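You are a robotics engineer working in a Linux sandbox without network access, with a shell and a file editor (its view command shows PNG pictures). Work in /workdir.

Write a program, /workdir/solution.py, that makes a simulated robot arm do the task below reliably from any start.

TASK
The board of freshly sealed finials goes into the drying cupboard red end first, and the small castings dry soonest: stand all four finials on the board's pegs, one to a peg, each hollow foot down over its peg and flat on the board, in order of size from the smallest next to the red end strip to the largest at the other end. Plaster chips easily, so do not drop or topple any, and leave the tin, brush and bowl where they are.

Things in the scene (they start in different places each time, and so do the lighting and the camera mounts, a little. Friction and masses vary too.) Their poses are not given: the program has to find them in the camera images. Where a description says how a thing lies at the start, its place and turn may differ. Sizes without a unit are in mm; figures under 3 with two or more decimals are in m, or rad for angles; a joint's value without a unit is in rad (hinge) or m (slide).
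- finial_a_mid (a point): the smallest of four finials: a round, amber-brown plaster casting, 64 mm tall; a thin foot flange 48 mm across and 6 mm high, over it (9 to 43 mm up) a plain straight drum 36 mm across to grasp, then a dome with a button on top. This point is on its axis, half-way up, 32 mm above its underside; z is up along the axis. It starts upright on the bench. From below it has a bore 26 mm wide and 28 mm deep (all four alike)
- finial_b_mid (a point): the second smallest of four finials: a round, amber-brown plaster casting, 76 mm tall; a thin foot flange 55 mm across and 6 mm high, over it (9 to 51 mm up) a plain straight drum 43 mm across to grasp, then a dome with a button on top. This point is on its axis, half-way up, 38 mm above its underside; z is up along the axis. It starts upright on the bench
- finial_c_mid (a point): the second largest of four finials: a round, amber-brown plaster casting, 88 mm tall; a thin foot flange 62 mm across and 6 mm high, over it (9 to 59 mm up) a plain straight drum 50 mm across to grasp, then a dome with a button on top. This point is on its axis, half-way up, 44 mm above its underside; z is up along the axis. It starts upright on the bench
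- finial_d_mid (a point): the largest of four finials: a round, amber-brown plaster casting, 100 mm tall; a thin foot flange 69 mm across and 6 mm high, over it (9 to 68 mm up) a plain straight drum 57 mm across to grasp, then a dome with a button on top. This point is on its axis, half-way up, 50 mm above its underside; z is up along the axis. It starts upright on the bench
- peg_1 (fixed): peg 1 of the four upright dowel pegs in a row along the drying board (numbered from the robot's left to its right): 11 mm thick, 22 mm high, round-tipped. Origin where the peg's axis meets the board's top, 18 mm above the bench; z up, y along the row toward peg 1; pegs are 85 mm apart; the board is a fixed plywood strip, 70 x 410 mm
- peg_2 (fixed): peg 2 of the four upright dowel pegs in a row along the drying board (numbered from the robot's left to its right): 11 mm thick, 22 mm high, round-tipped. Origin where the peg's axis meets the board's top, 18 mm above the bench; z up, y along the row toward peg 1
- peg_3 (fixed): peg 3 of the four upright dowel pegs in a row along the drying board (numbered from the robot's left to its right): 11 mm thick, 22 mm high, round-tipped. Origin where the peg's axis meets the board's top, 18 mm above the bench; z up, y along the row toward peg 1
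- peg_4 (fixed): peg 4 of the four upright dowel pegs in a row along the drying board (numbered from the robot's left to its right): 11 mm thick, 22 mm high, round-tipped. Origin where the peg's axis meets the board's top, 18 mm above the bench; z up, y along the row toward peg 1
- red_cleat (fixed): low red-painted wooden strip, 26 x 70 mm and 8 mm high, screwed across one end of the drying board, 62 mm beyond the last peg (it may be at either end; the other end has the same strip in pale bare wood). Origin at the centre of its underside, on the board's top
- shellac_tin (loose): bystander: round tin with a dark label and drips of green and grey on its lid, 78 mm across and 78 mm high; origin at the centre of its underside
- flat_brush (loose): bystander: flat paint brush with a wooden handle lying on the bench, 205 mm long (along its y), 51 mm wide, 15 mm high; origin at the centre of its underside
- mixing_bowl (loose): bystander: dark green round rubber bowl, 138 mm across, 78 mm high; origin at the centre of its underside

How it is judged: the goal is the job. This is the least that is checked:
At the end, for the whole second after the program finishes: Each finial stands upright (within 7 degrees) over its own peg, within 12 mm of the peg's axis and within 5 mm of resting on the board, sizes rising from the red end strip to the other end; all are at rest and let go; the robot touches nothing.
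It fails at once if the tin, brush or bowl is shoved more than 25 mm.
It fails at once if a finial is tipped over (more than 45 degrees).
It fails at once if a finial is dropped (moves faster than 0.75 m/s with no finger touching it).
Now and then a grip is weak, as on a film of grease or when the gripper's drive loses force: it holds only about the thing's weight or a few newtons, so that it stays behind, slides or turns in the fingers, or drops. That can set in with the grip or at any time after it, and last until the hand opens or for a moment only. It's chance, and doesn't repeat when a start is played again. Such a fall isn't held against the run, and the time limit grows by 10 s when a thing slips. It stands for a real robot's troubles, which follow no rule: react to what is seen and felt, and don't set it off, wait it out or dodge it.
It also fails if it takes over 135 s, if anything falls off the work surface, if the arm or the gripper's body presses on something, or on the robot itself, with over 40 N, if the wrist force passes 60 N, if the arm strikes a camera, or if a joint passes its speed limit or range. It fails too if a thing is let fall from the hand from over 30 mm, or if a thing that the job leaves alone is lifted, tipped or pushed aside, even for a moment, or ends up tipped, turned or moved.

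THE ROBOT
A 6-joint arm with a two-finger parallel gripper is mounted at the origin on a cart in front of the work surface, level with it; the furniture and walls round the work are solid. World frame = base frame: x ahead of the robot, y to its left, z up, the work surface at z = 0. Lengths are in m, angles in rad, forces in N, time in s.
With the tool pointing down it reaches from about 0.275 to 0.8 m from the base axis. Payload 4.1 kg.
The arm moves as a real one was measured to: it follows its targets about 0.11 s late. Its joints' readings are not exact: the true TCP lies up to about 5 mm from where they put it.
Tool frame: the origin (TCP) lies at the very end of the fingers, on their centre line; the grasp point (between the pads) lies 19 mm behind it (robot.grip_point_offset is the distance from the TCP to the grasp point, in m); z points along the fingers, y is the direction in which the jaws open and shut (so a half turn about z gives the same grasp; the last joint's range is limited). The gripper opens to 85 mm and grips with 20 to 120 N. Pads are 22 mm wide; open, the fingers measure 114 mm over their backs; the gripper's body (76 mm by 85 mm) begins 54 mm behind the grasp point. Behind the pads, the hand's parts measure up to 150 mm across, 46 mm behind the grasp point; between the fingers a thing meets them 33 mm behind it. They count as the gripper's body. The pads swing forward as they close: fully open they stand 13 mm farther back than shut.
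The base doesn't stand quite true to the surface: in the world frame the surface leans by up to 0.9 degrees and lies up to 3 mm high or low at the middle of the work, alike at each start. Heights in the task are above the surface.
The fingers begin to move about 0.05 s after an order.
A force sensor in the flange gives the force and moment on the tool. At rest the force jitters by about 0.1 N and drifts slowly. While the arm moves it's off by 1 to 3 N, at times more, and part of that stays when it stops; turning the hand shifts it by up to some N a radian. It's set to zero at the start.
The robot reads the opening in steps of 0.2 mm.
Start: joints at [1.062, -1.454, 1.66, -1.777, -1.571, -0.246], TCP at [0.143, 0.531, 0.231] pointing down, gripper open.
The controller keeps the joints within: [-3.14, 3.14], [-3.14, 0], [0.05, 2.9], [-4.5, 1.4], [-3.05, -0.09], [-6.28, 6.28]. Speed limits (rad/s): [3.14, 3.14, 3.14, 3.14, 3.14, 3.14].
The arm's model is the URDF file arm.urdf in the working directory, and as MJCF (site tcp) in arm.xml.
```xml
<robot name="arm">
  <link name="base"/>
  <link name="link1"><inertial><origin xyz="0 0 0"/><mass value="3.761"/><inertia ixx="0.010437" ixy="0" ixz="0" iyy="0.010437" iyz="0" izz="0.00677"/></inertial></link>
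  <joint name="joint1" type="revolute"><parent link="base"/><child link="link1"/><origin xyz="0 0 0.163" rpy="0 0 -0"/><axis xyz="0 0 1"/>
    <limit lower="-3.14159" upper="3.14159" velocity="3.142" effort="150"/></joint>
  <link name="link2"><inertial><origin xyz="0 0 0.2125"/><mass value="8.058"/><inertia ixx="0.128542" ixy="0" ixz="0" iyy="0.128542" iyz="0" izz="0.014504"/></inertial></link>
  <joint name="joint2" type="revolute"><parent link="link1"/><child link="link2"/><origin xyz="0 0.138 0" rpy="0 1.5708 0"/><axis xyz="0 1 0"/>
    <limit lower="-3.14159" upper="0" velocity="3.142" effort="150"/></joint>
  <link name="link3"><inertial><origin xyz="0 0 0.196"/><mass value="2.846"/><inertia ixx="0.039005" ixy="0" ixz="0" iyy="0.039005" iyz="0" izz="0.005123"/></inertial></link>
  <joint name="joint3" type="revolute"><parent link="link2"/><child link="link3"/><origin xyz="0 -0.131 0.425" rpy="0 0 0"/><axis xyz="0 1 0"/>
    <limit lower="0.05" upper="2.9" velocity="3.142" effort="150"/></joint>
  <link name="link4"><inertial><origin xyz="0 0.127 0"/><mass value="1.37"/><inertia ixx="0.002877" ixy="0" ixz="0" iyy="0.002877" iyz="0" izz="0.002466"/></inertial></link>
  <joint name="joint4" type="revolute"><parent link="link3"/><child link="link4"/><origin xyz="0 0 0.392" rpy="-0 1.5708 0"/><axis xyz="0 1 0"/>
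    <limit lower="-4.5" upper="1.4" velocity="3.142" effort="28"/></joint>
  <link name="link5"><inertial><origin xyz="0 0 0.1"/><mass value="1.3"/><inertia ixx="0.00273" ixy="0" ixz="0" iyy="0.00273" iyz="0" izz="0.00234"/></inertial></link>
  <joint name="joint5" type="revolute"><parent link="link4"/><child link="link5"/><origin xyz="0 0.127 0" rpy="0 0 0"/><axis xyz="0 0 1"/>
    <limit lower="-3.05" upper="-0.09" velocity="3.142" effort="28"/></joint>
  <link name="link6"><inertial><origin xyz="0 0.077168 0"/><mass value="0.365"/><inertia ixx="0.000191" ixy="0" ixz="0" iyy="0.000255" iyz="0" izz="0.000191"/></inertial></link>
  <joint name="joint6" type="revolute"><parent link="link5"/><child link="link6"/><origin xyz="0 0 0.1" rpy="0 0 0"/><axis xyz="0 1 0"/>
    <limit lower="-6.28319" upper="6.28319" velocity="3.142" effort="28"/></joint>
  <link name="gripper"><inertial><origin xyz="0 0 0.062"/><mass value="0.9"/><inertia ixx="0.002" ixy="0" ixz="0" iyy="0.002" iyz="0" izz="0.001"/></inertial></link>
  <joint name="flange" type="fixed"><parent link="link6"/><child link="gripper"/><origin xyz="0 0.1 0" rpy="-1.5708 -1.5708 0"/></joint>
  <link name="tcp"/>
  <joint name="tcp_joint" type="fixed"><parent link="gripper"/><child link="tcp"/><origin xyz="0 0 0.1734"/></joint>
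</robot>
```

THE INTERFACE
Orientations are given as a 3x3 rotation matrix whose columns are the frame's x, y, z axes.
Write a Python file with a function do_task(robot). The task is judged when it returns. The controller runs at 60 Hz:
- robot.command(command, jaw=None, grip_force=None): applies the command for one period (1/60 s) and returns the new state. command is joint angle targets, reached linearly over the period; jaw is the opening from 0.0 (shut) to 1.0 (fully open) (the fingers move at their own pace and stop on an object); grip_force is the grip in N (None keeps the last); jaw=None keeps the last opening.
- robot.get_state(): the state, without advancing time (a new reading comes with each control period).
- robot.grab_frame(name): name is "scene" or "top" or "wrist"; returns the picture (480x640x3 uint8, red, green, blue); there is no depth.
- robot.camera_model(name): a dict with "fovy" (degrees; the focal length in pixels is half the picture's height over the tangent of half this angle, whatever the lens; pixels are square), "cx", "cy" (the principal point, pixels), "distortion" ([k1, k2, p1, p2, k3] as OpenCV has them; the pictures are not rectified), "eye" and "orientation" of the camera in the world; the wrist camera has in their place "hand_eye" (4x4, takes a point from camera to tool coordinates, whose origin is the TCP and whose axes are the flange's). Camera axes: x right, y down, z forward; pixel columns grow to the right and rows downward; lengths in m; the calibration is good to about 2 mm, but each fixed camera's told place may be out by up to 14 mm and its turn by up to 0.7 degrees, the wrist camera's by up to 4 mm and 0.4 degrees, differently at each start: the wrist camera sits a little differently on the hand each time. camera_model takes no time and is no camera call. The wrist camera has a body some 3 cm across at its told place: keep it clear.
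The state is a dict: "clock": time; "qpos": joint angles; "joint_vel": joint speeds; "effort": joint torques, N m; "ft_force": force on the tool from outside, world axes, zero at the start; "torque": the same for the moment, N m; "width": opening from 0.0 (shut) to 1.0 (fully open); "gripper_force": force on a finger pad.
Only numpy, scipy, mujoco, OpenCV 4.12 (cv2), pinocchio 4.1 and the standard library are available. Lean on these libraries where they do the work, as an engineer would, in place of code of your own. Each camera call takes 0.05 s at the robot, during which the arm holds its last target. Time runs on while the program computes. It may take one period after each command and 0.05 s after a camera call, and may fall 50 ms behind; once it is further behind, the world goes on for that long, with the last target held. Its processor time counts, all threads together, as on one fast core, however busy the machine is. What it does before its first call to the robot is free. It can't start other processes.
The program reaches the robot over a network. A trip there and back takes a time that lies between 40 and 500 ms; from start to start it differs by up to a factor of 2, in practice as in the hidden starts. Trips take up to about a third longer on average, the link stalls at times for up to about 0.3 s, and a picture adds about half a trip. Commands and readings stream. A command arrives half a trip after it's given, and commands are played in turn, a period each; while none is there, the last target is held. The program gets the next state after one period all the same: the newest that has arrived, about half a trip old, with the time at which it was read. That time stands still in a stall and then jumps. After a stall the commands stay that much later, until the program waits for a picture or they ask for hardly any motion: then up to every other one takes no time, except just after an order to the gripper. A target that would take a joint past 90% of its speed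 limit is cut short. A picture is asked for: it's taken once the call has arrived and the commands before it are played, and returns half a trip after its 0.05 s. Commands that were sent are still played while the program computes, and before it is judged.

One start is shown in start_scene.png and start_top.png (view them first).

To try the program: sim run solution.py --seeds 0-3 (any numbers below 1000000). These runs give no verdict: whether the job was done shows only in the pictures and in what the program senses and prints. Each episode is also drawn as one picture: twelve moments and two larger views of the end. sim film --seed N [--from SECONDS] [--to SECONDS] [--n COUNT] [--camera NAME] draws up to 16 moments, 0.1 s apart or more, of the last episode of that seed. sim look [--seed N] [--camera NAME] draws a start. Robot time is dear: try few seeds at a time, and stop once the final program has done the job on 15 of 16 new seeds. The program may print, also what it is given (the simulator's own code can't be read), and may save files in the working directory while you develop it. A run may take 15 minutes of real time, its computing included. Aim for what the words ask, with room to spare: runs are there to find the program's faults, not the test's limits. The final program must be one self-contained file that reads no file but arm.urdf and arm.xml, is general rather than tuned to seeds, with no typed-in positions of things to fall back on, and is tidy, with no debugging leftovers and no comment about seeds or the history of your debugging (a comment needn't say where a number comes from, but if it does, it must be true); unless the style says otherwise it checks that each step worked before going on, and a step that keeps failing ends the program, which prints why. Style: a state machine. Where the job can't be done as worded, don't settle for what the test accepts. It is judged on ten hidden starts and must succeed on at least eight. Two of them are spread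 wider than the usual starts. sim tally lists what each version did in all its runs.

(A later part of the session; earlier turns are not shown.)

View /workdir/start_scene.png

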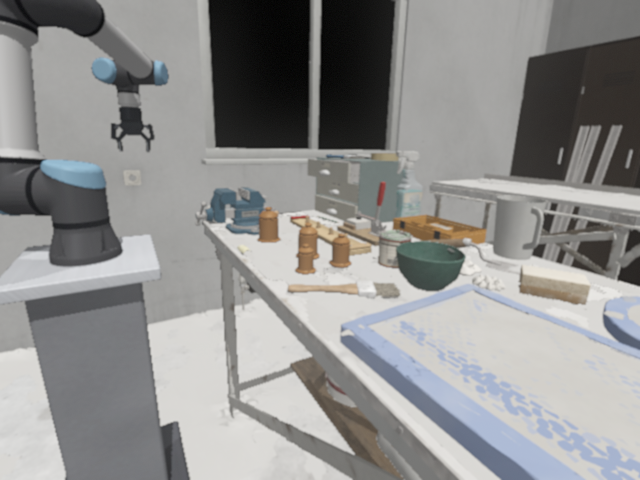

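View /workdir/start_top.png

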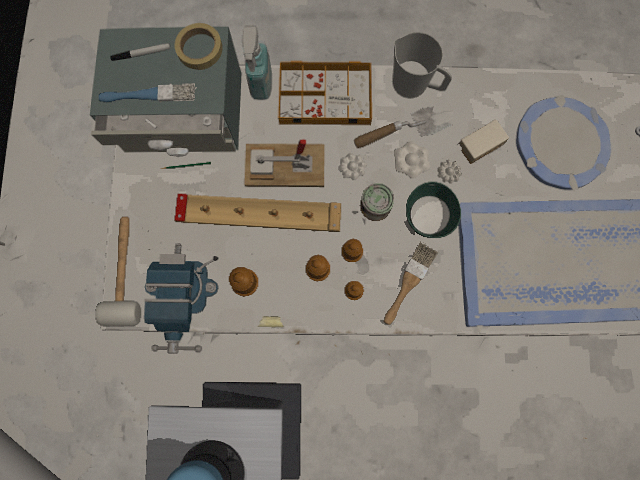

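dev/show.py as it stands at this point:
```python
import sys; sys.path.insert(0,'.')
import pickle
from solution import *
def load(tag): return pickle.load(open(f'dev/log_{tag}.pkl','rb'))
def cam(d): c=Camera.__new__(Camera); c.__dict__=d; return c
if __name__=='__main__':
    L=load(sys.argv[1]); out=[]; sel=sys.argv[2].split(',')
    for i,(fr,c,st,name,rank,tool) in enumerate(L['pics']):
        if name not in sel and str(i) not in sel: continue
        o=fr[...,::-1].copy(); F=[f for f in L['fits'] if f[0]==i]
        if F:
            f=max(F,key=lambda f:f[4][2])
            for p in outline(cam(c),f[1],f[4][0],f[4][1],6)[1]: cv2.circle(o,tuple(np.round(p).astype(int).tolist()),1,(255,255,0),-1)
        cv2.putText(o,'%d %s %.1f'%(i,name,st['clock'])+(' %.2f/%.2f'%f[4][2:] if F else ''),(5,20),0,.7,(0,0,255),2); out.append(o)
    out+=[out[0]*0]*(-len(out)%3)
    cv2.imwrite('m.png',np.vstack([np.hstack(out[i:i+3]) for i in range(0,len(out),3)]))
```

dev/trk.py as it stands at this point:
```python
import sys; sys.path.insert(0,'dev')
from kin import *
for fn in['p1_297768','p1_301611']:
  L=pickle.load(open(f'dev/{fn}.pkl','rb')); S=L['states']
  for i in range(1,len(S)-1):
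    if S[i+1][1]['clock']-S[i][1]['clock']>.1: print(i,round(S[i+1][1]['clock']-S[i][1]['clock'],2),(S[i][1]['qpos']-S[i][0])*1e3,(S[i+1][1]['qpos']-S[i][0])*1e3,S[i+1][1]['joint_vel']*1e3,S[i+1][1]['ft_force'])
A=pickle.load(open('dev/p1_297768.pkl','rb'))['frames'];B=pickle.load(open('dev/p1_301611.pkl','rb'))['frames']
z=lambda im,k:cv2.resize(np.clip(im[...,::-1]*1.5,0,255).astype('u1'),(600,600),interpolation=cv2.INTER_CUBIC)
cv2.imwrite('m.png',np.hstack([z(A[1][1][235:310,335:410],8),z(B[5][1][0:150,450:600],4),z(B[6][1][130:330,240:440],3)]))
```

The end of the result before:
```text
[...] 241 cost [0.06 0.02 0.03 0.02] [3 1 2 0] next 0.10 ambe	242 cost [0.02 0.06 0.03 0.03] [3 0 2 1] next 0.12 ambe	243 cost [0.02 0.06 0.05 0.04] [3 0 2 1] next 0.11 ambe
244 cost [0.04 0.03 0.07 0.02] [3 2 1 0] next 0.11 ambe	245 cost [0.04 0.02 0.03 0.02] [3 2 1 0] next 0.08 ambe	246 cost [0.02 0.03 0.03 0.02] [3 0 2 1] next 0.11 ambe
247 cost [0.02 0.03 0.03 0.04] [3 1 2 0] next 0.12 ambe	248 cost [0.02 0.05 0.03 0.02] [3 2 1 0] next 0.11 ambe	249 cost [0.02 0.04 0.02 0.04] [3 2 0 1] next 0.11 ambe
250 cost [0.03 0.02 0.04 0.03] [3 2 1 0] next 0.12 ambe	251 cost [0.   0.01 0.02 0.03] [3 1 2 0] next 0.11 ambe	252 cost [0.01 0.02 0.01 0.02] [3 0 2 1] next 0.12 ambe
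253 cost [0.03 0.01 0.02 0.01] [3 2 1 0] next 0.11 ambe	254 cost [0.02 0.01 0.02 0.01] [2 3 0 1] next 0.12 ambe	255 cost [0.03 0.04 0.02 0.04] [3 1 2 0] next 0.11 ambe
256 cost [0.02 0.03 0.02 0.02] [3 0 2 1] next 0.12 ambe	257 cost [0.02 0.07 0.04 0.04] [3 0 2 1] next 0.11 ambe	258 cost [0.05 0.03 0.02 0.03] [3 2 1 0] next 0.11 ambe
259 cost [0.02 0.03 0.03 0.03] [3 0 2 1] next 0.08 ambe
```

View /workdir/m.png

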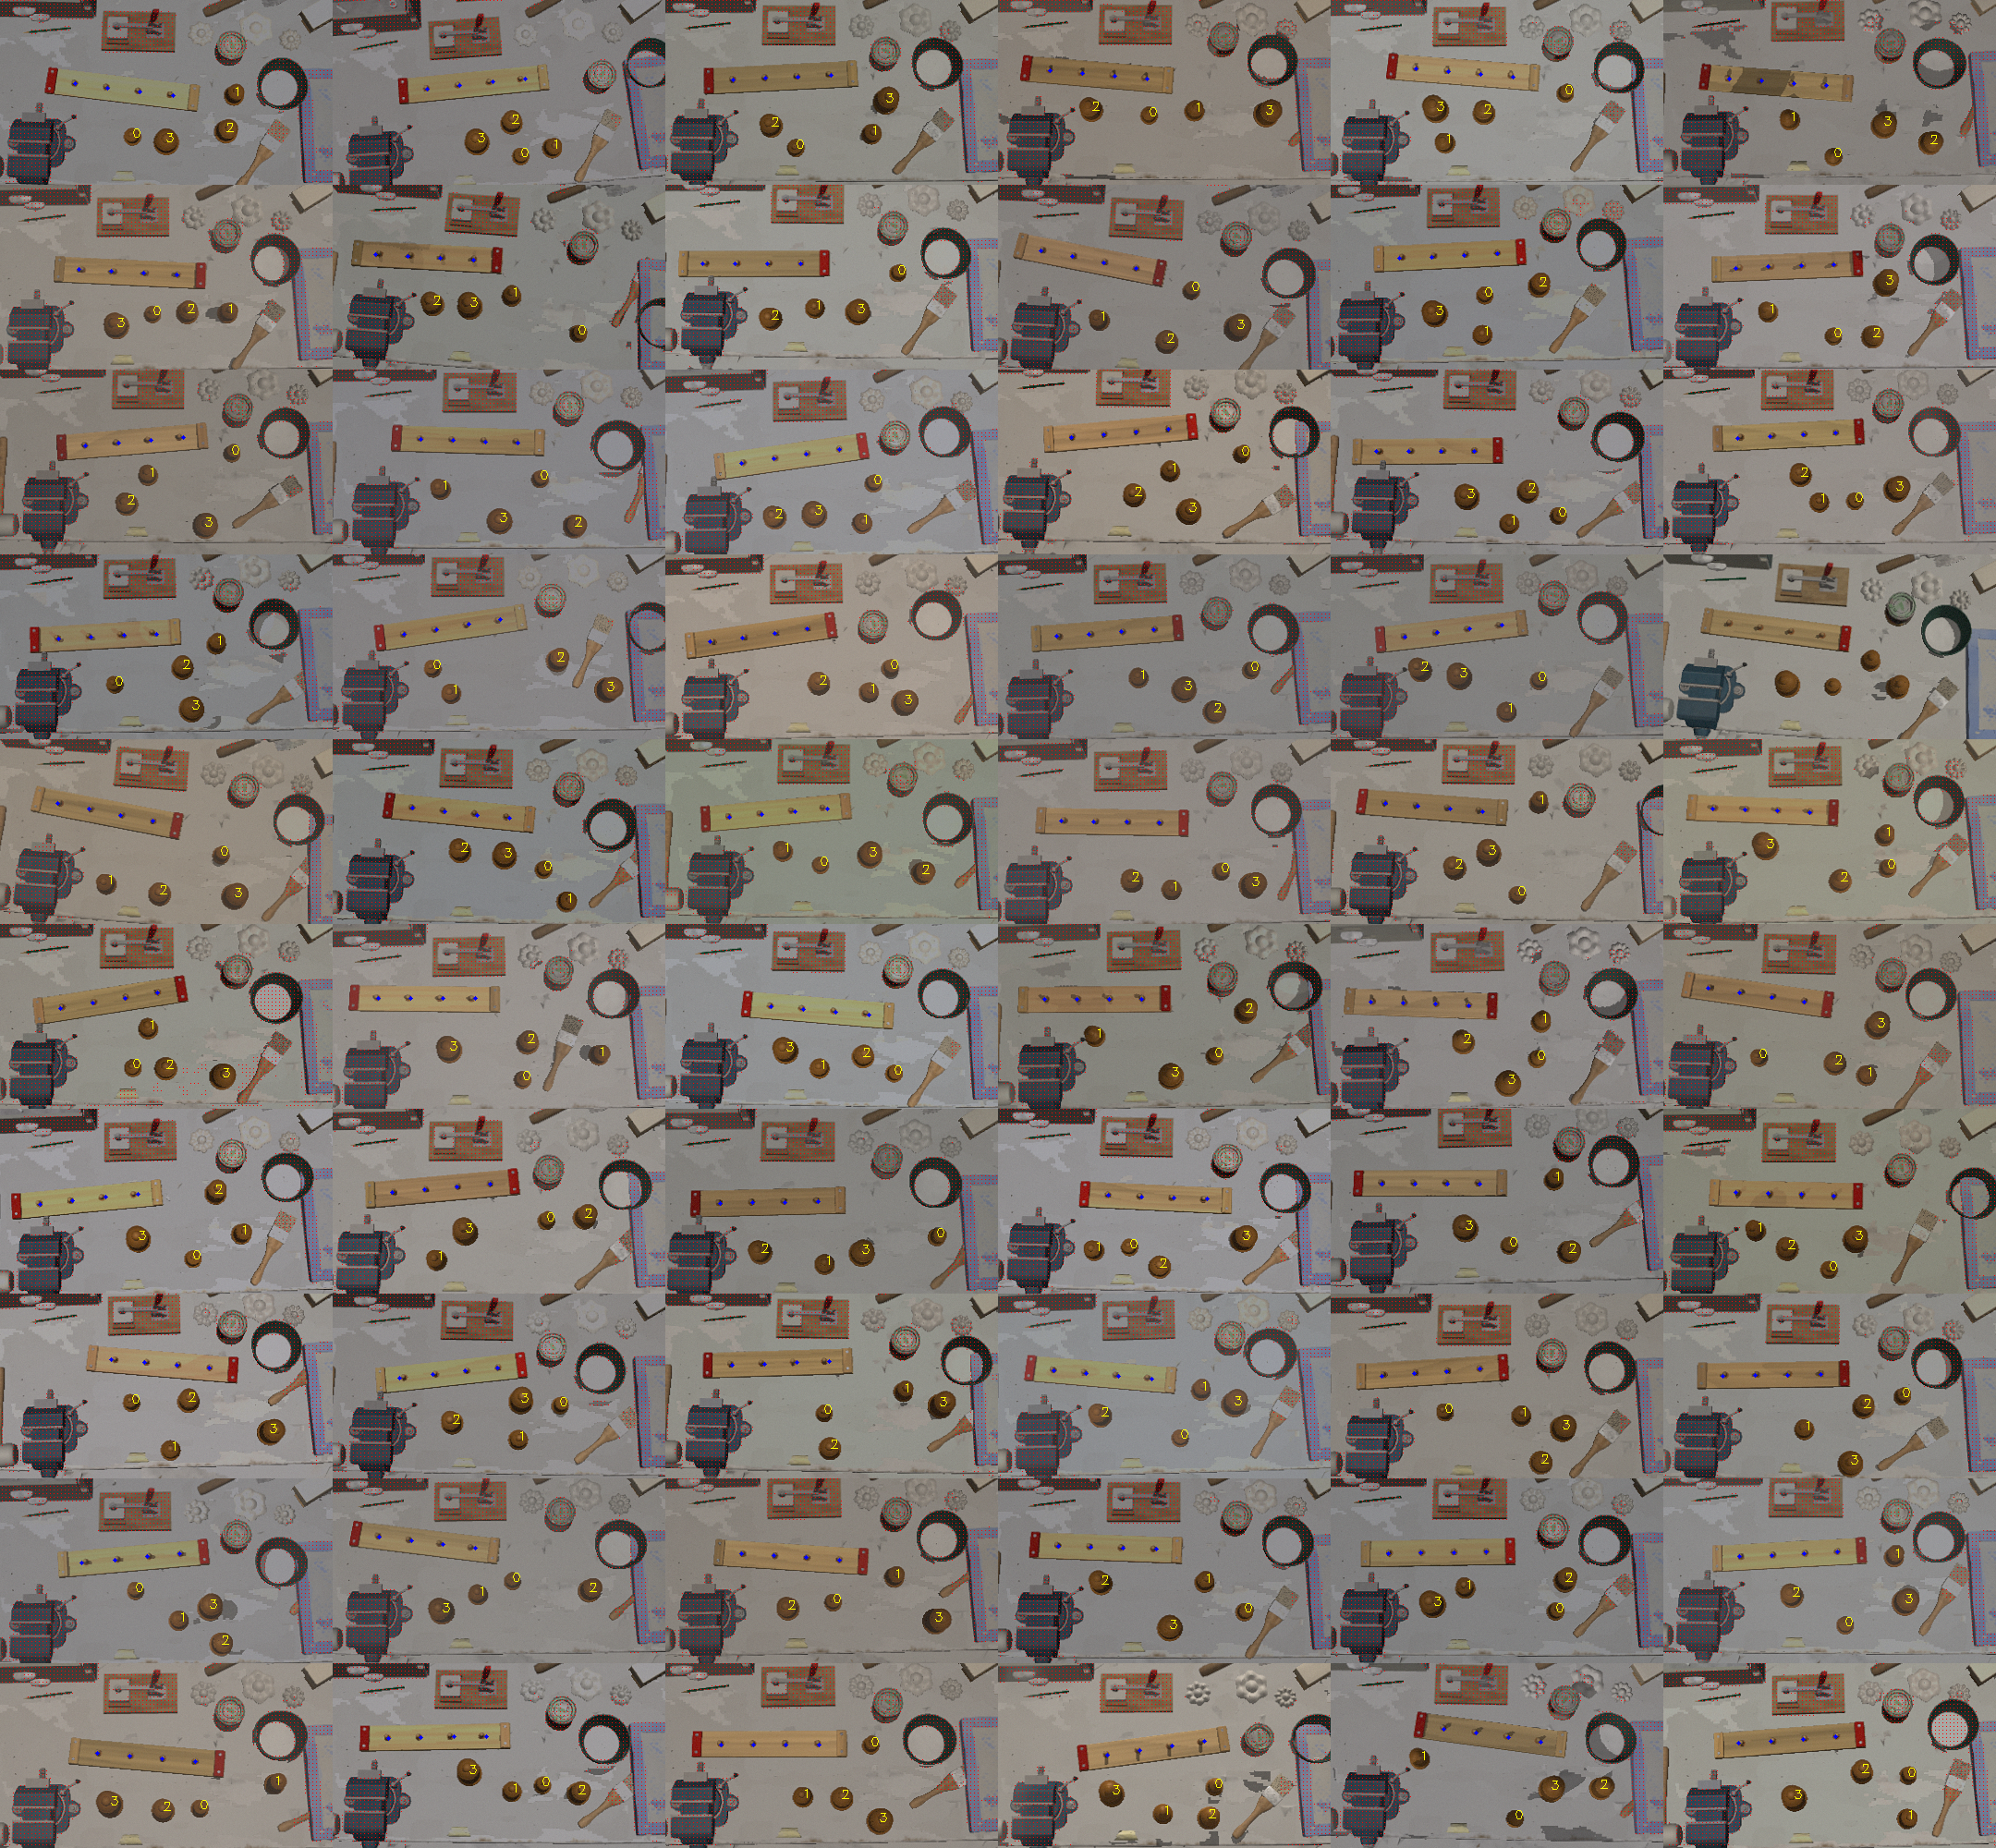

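```bash
cd /workdir; sim film --seed 7 --from 31 --to 40.35 --n 12 --camera top; sim film --seed 7 --from 31 --to 35 --n 9 --camera wrist;  cp $(ls -t pics/* | sed -n 1p) m0.png; cp $(ls -t pics/* | sed -n 2p) m1.png; python3 dev/show.py 278759 LOCATE,SLIPPED
python3 - <<'E'
import sys; sys.path.insert(0,'dev')
from show import *
M=pickle.load(open('dev/p1_297768.pkl','rb'))['models']['top']
P=Picture(cv2.imread('dev/looks/223.png')[...,::-1].copy(),Camera(M,transform(M['orientation'],M['eye'])))
for r in(.75,.6,.5,.4,.3): print(r,list(red_strips(P,r)))
b=find_board(P); print(b)
if b: print(find_amber_spots(P,b))
cv2.imwrite('m2.png',cv2.resize(np.hstack([cv2.applyColorMap(np.clip(x[140:340,130:490],0,255).astype('u1'),cv2.COLORMAP_TURBO) for x in(P.amber*250,P.wood*400)]),None,fx=2,fy=2))
E
```

View /workdir/m0.png

View /workdir/m1.png

View /workdir/m.png

View /workdir/m2.png

```text
picture: /workdir/pics/part_2_7.png
picture: /workdir/pics/part_3_7.png
0.75 [array([ 0.54742734, -0.25816808,  0.018     ])]
0.6 [array([ 0.5475944 , -0.25801372,  0.018     ])]
0.5 [array([ 0.54740219, -0.25801023,  0.018     ])]
0.4 [array([ 0.54739797, -0.25795928,  0.018     ])]
0.3 [array([ 0.80491868, -0.27205578,  0.018     ]), array([ 0.54737128, -0.25803818,  0.018     ]), array([ 0.48734718, -0.32340523,  0.018     ]), array([ 0.4316235 , -0.10882216,  0.018     ]), array([ 0.41889492, -0.39073063,  0.018     ]), array([ 0.42226234, -0.22484061,  0.018     ])]
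None
```

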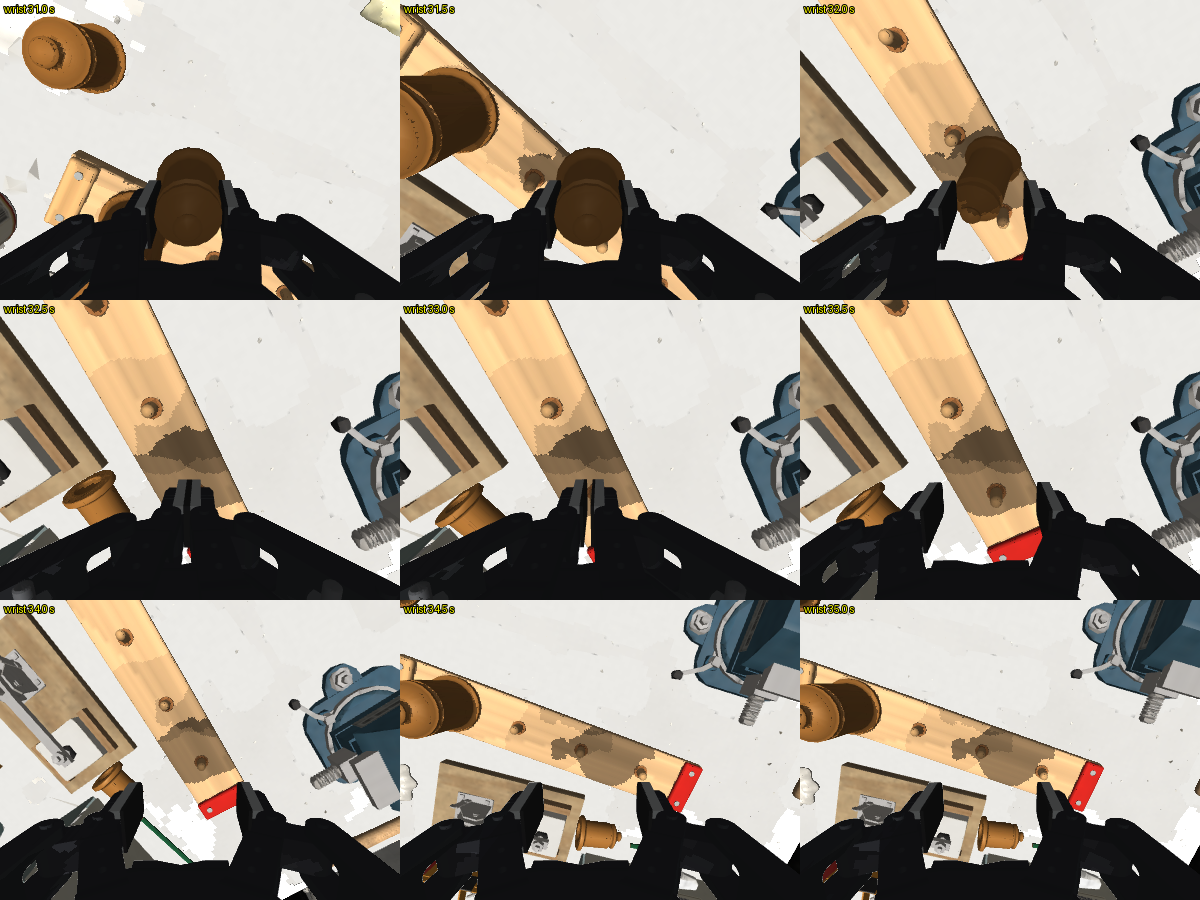

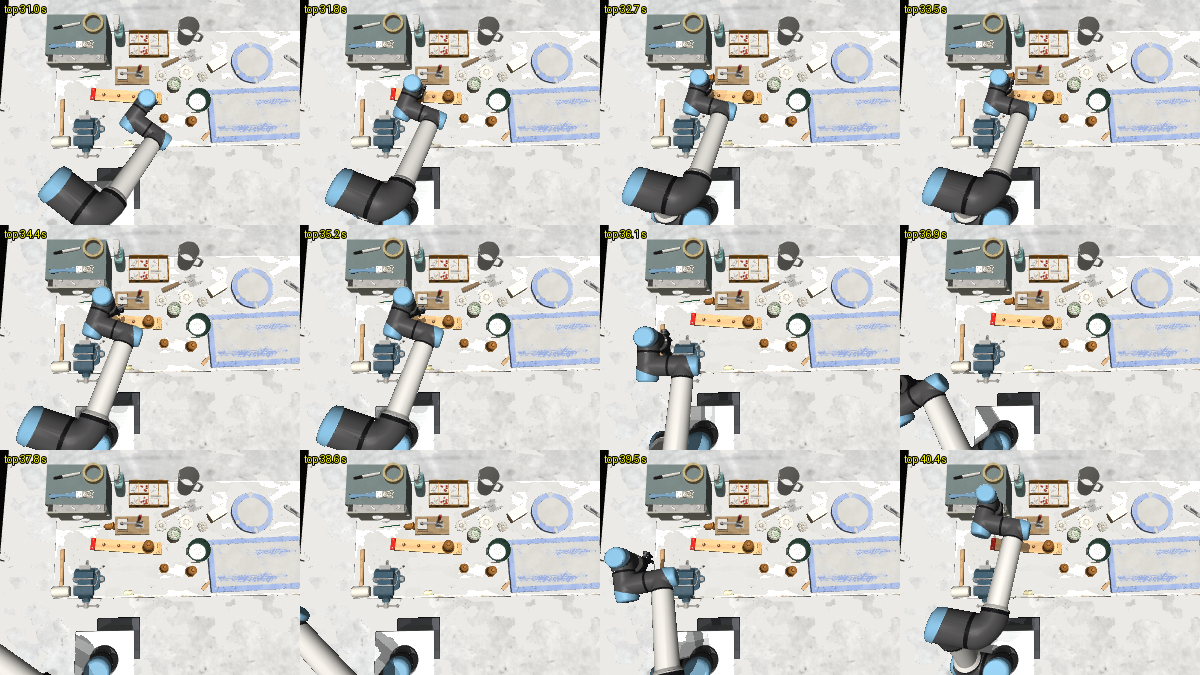

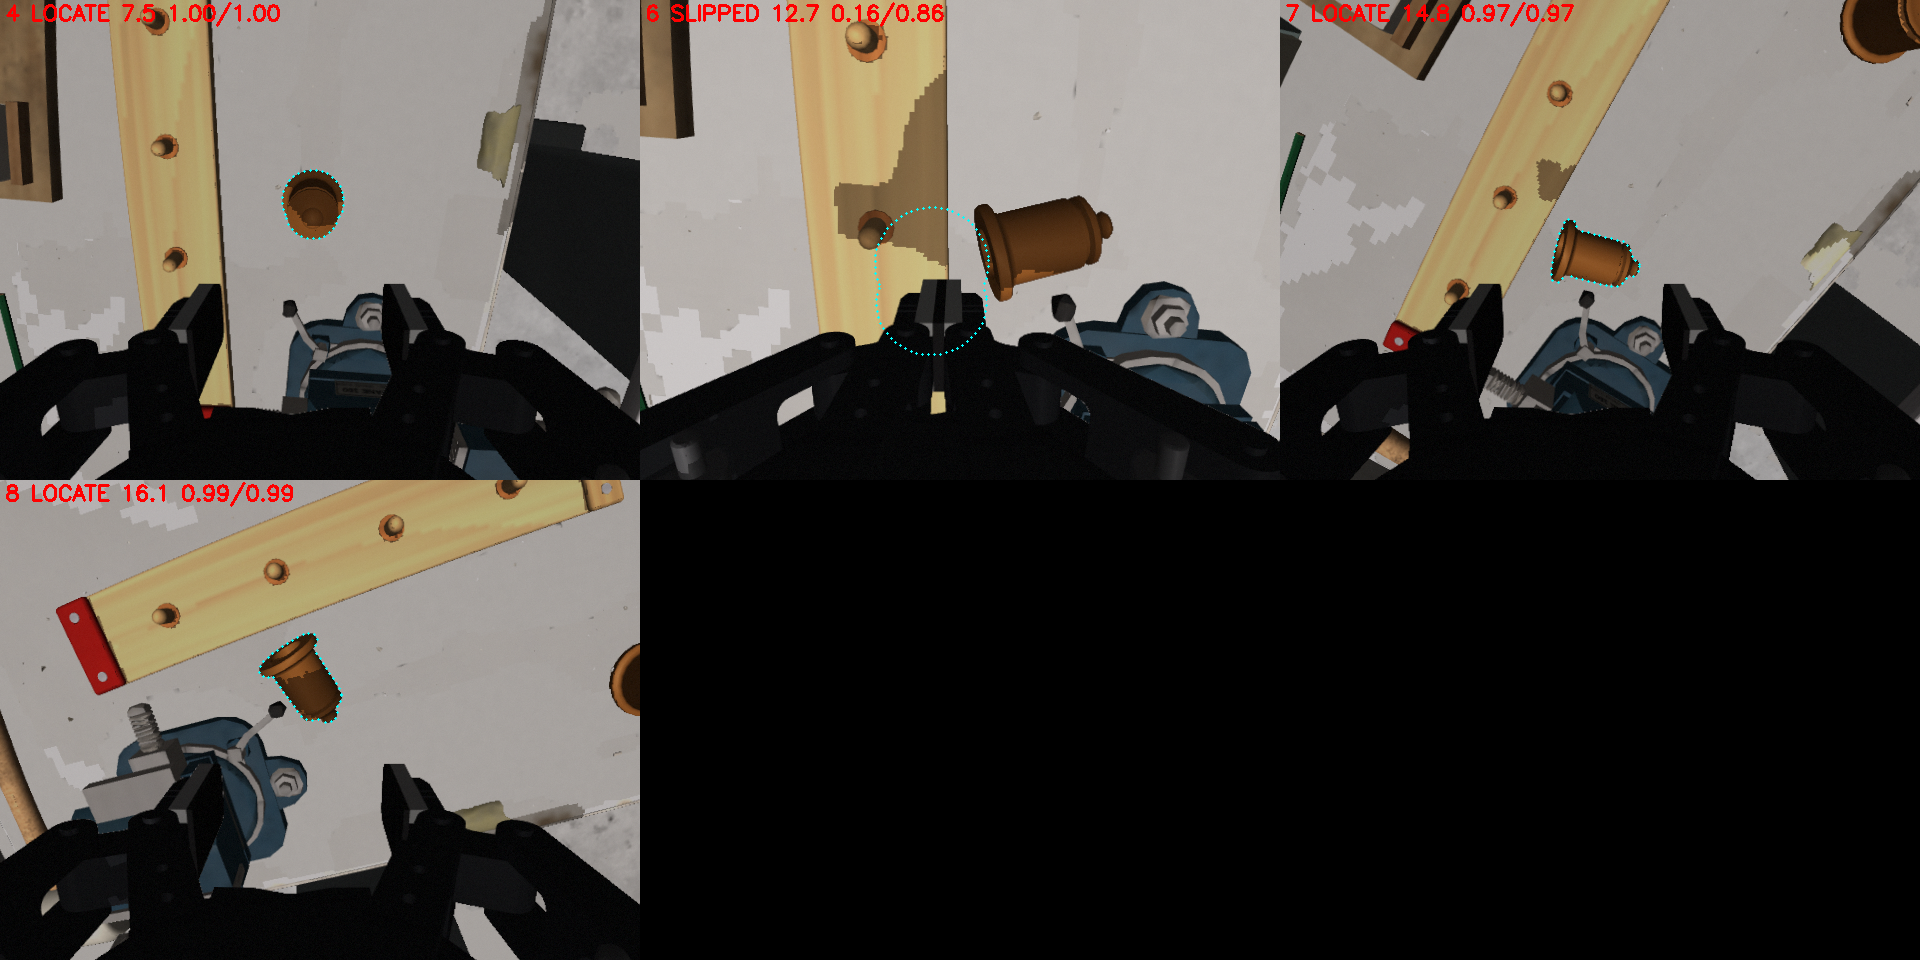

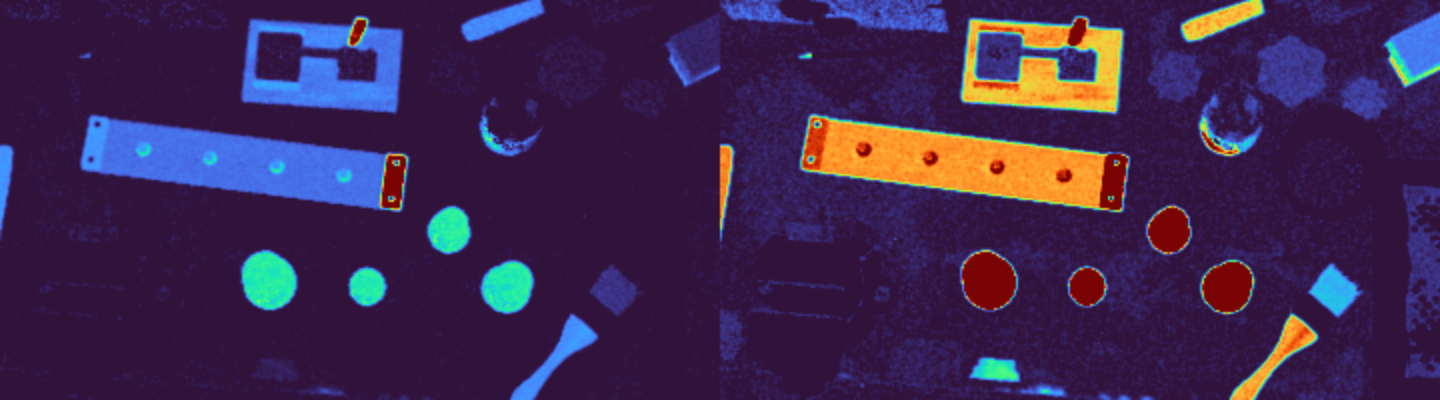

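```bash
cd /workdir; python3 - <<'E'
import sys; sys.path.insert(0,'dev')
from show import *
D=pickle.load(open('dev/p0.pkl','rb')); C={n:Camera(D[n][0],transform(D[n][0]['orientation'],D[n][0]['eye'])) for n in('top','scene')}
cv2.imwrite('m.png',cv2.resize(D['top'][1][10:180,60:330,::-1],None,fx=5,fy=5,interpolation=cv2.INTER_CUBIC))
def tri(n,a,b):
    r=least_squares(lambda X:np.r_[C['top'].project(X)[0]-a,C['scene'].project(X)[0]-b],[.7,0,.1]); print(n,r.x.round(3),r.fun.round(1))
tri('drawer R',(214,135),(340.5,164)); tri('drawer L',(82,131),(300,163)); tri('knob',(148,144),(317,175)); tri('handle',(293,135),(375.5,182)); tri('vise',(165,285),(235,193))
E
```

View /workdir/m.png

```text
drawer R [ 0.73  -0.022  0.21 ] [ 2.1 -3.5 -6.1  1.3]
drawer L [0.745 0.27  0.206] [ 0.7 -1.5 -3.   0.5]
knob [0.73  0.133 0.166] [ 1.8 -3.4 -6.3  1.1]
handle [ 0.744 -0.19   0.166] [ 2.4 -3.4 -5.2  1.3]
vise [0.421 0.098 0.125] [ 0.9 -3.4 -4.9  0.4]
```

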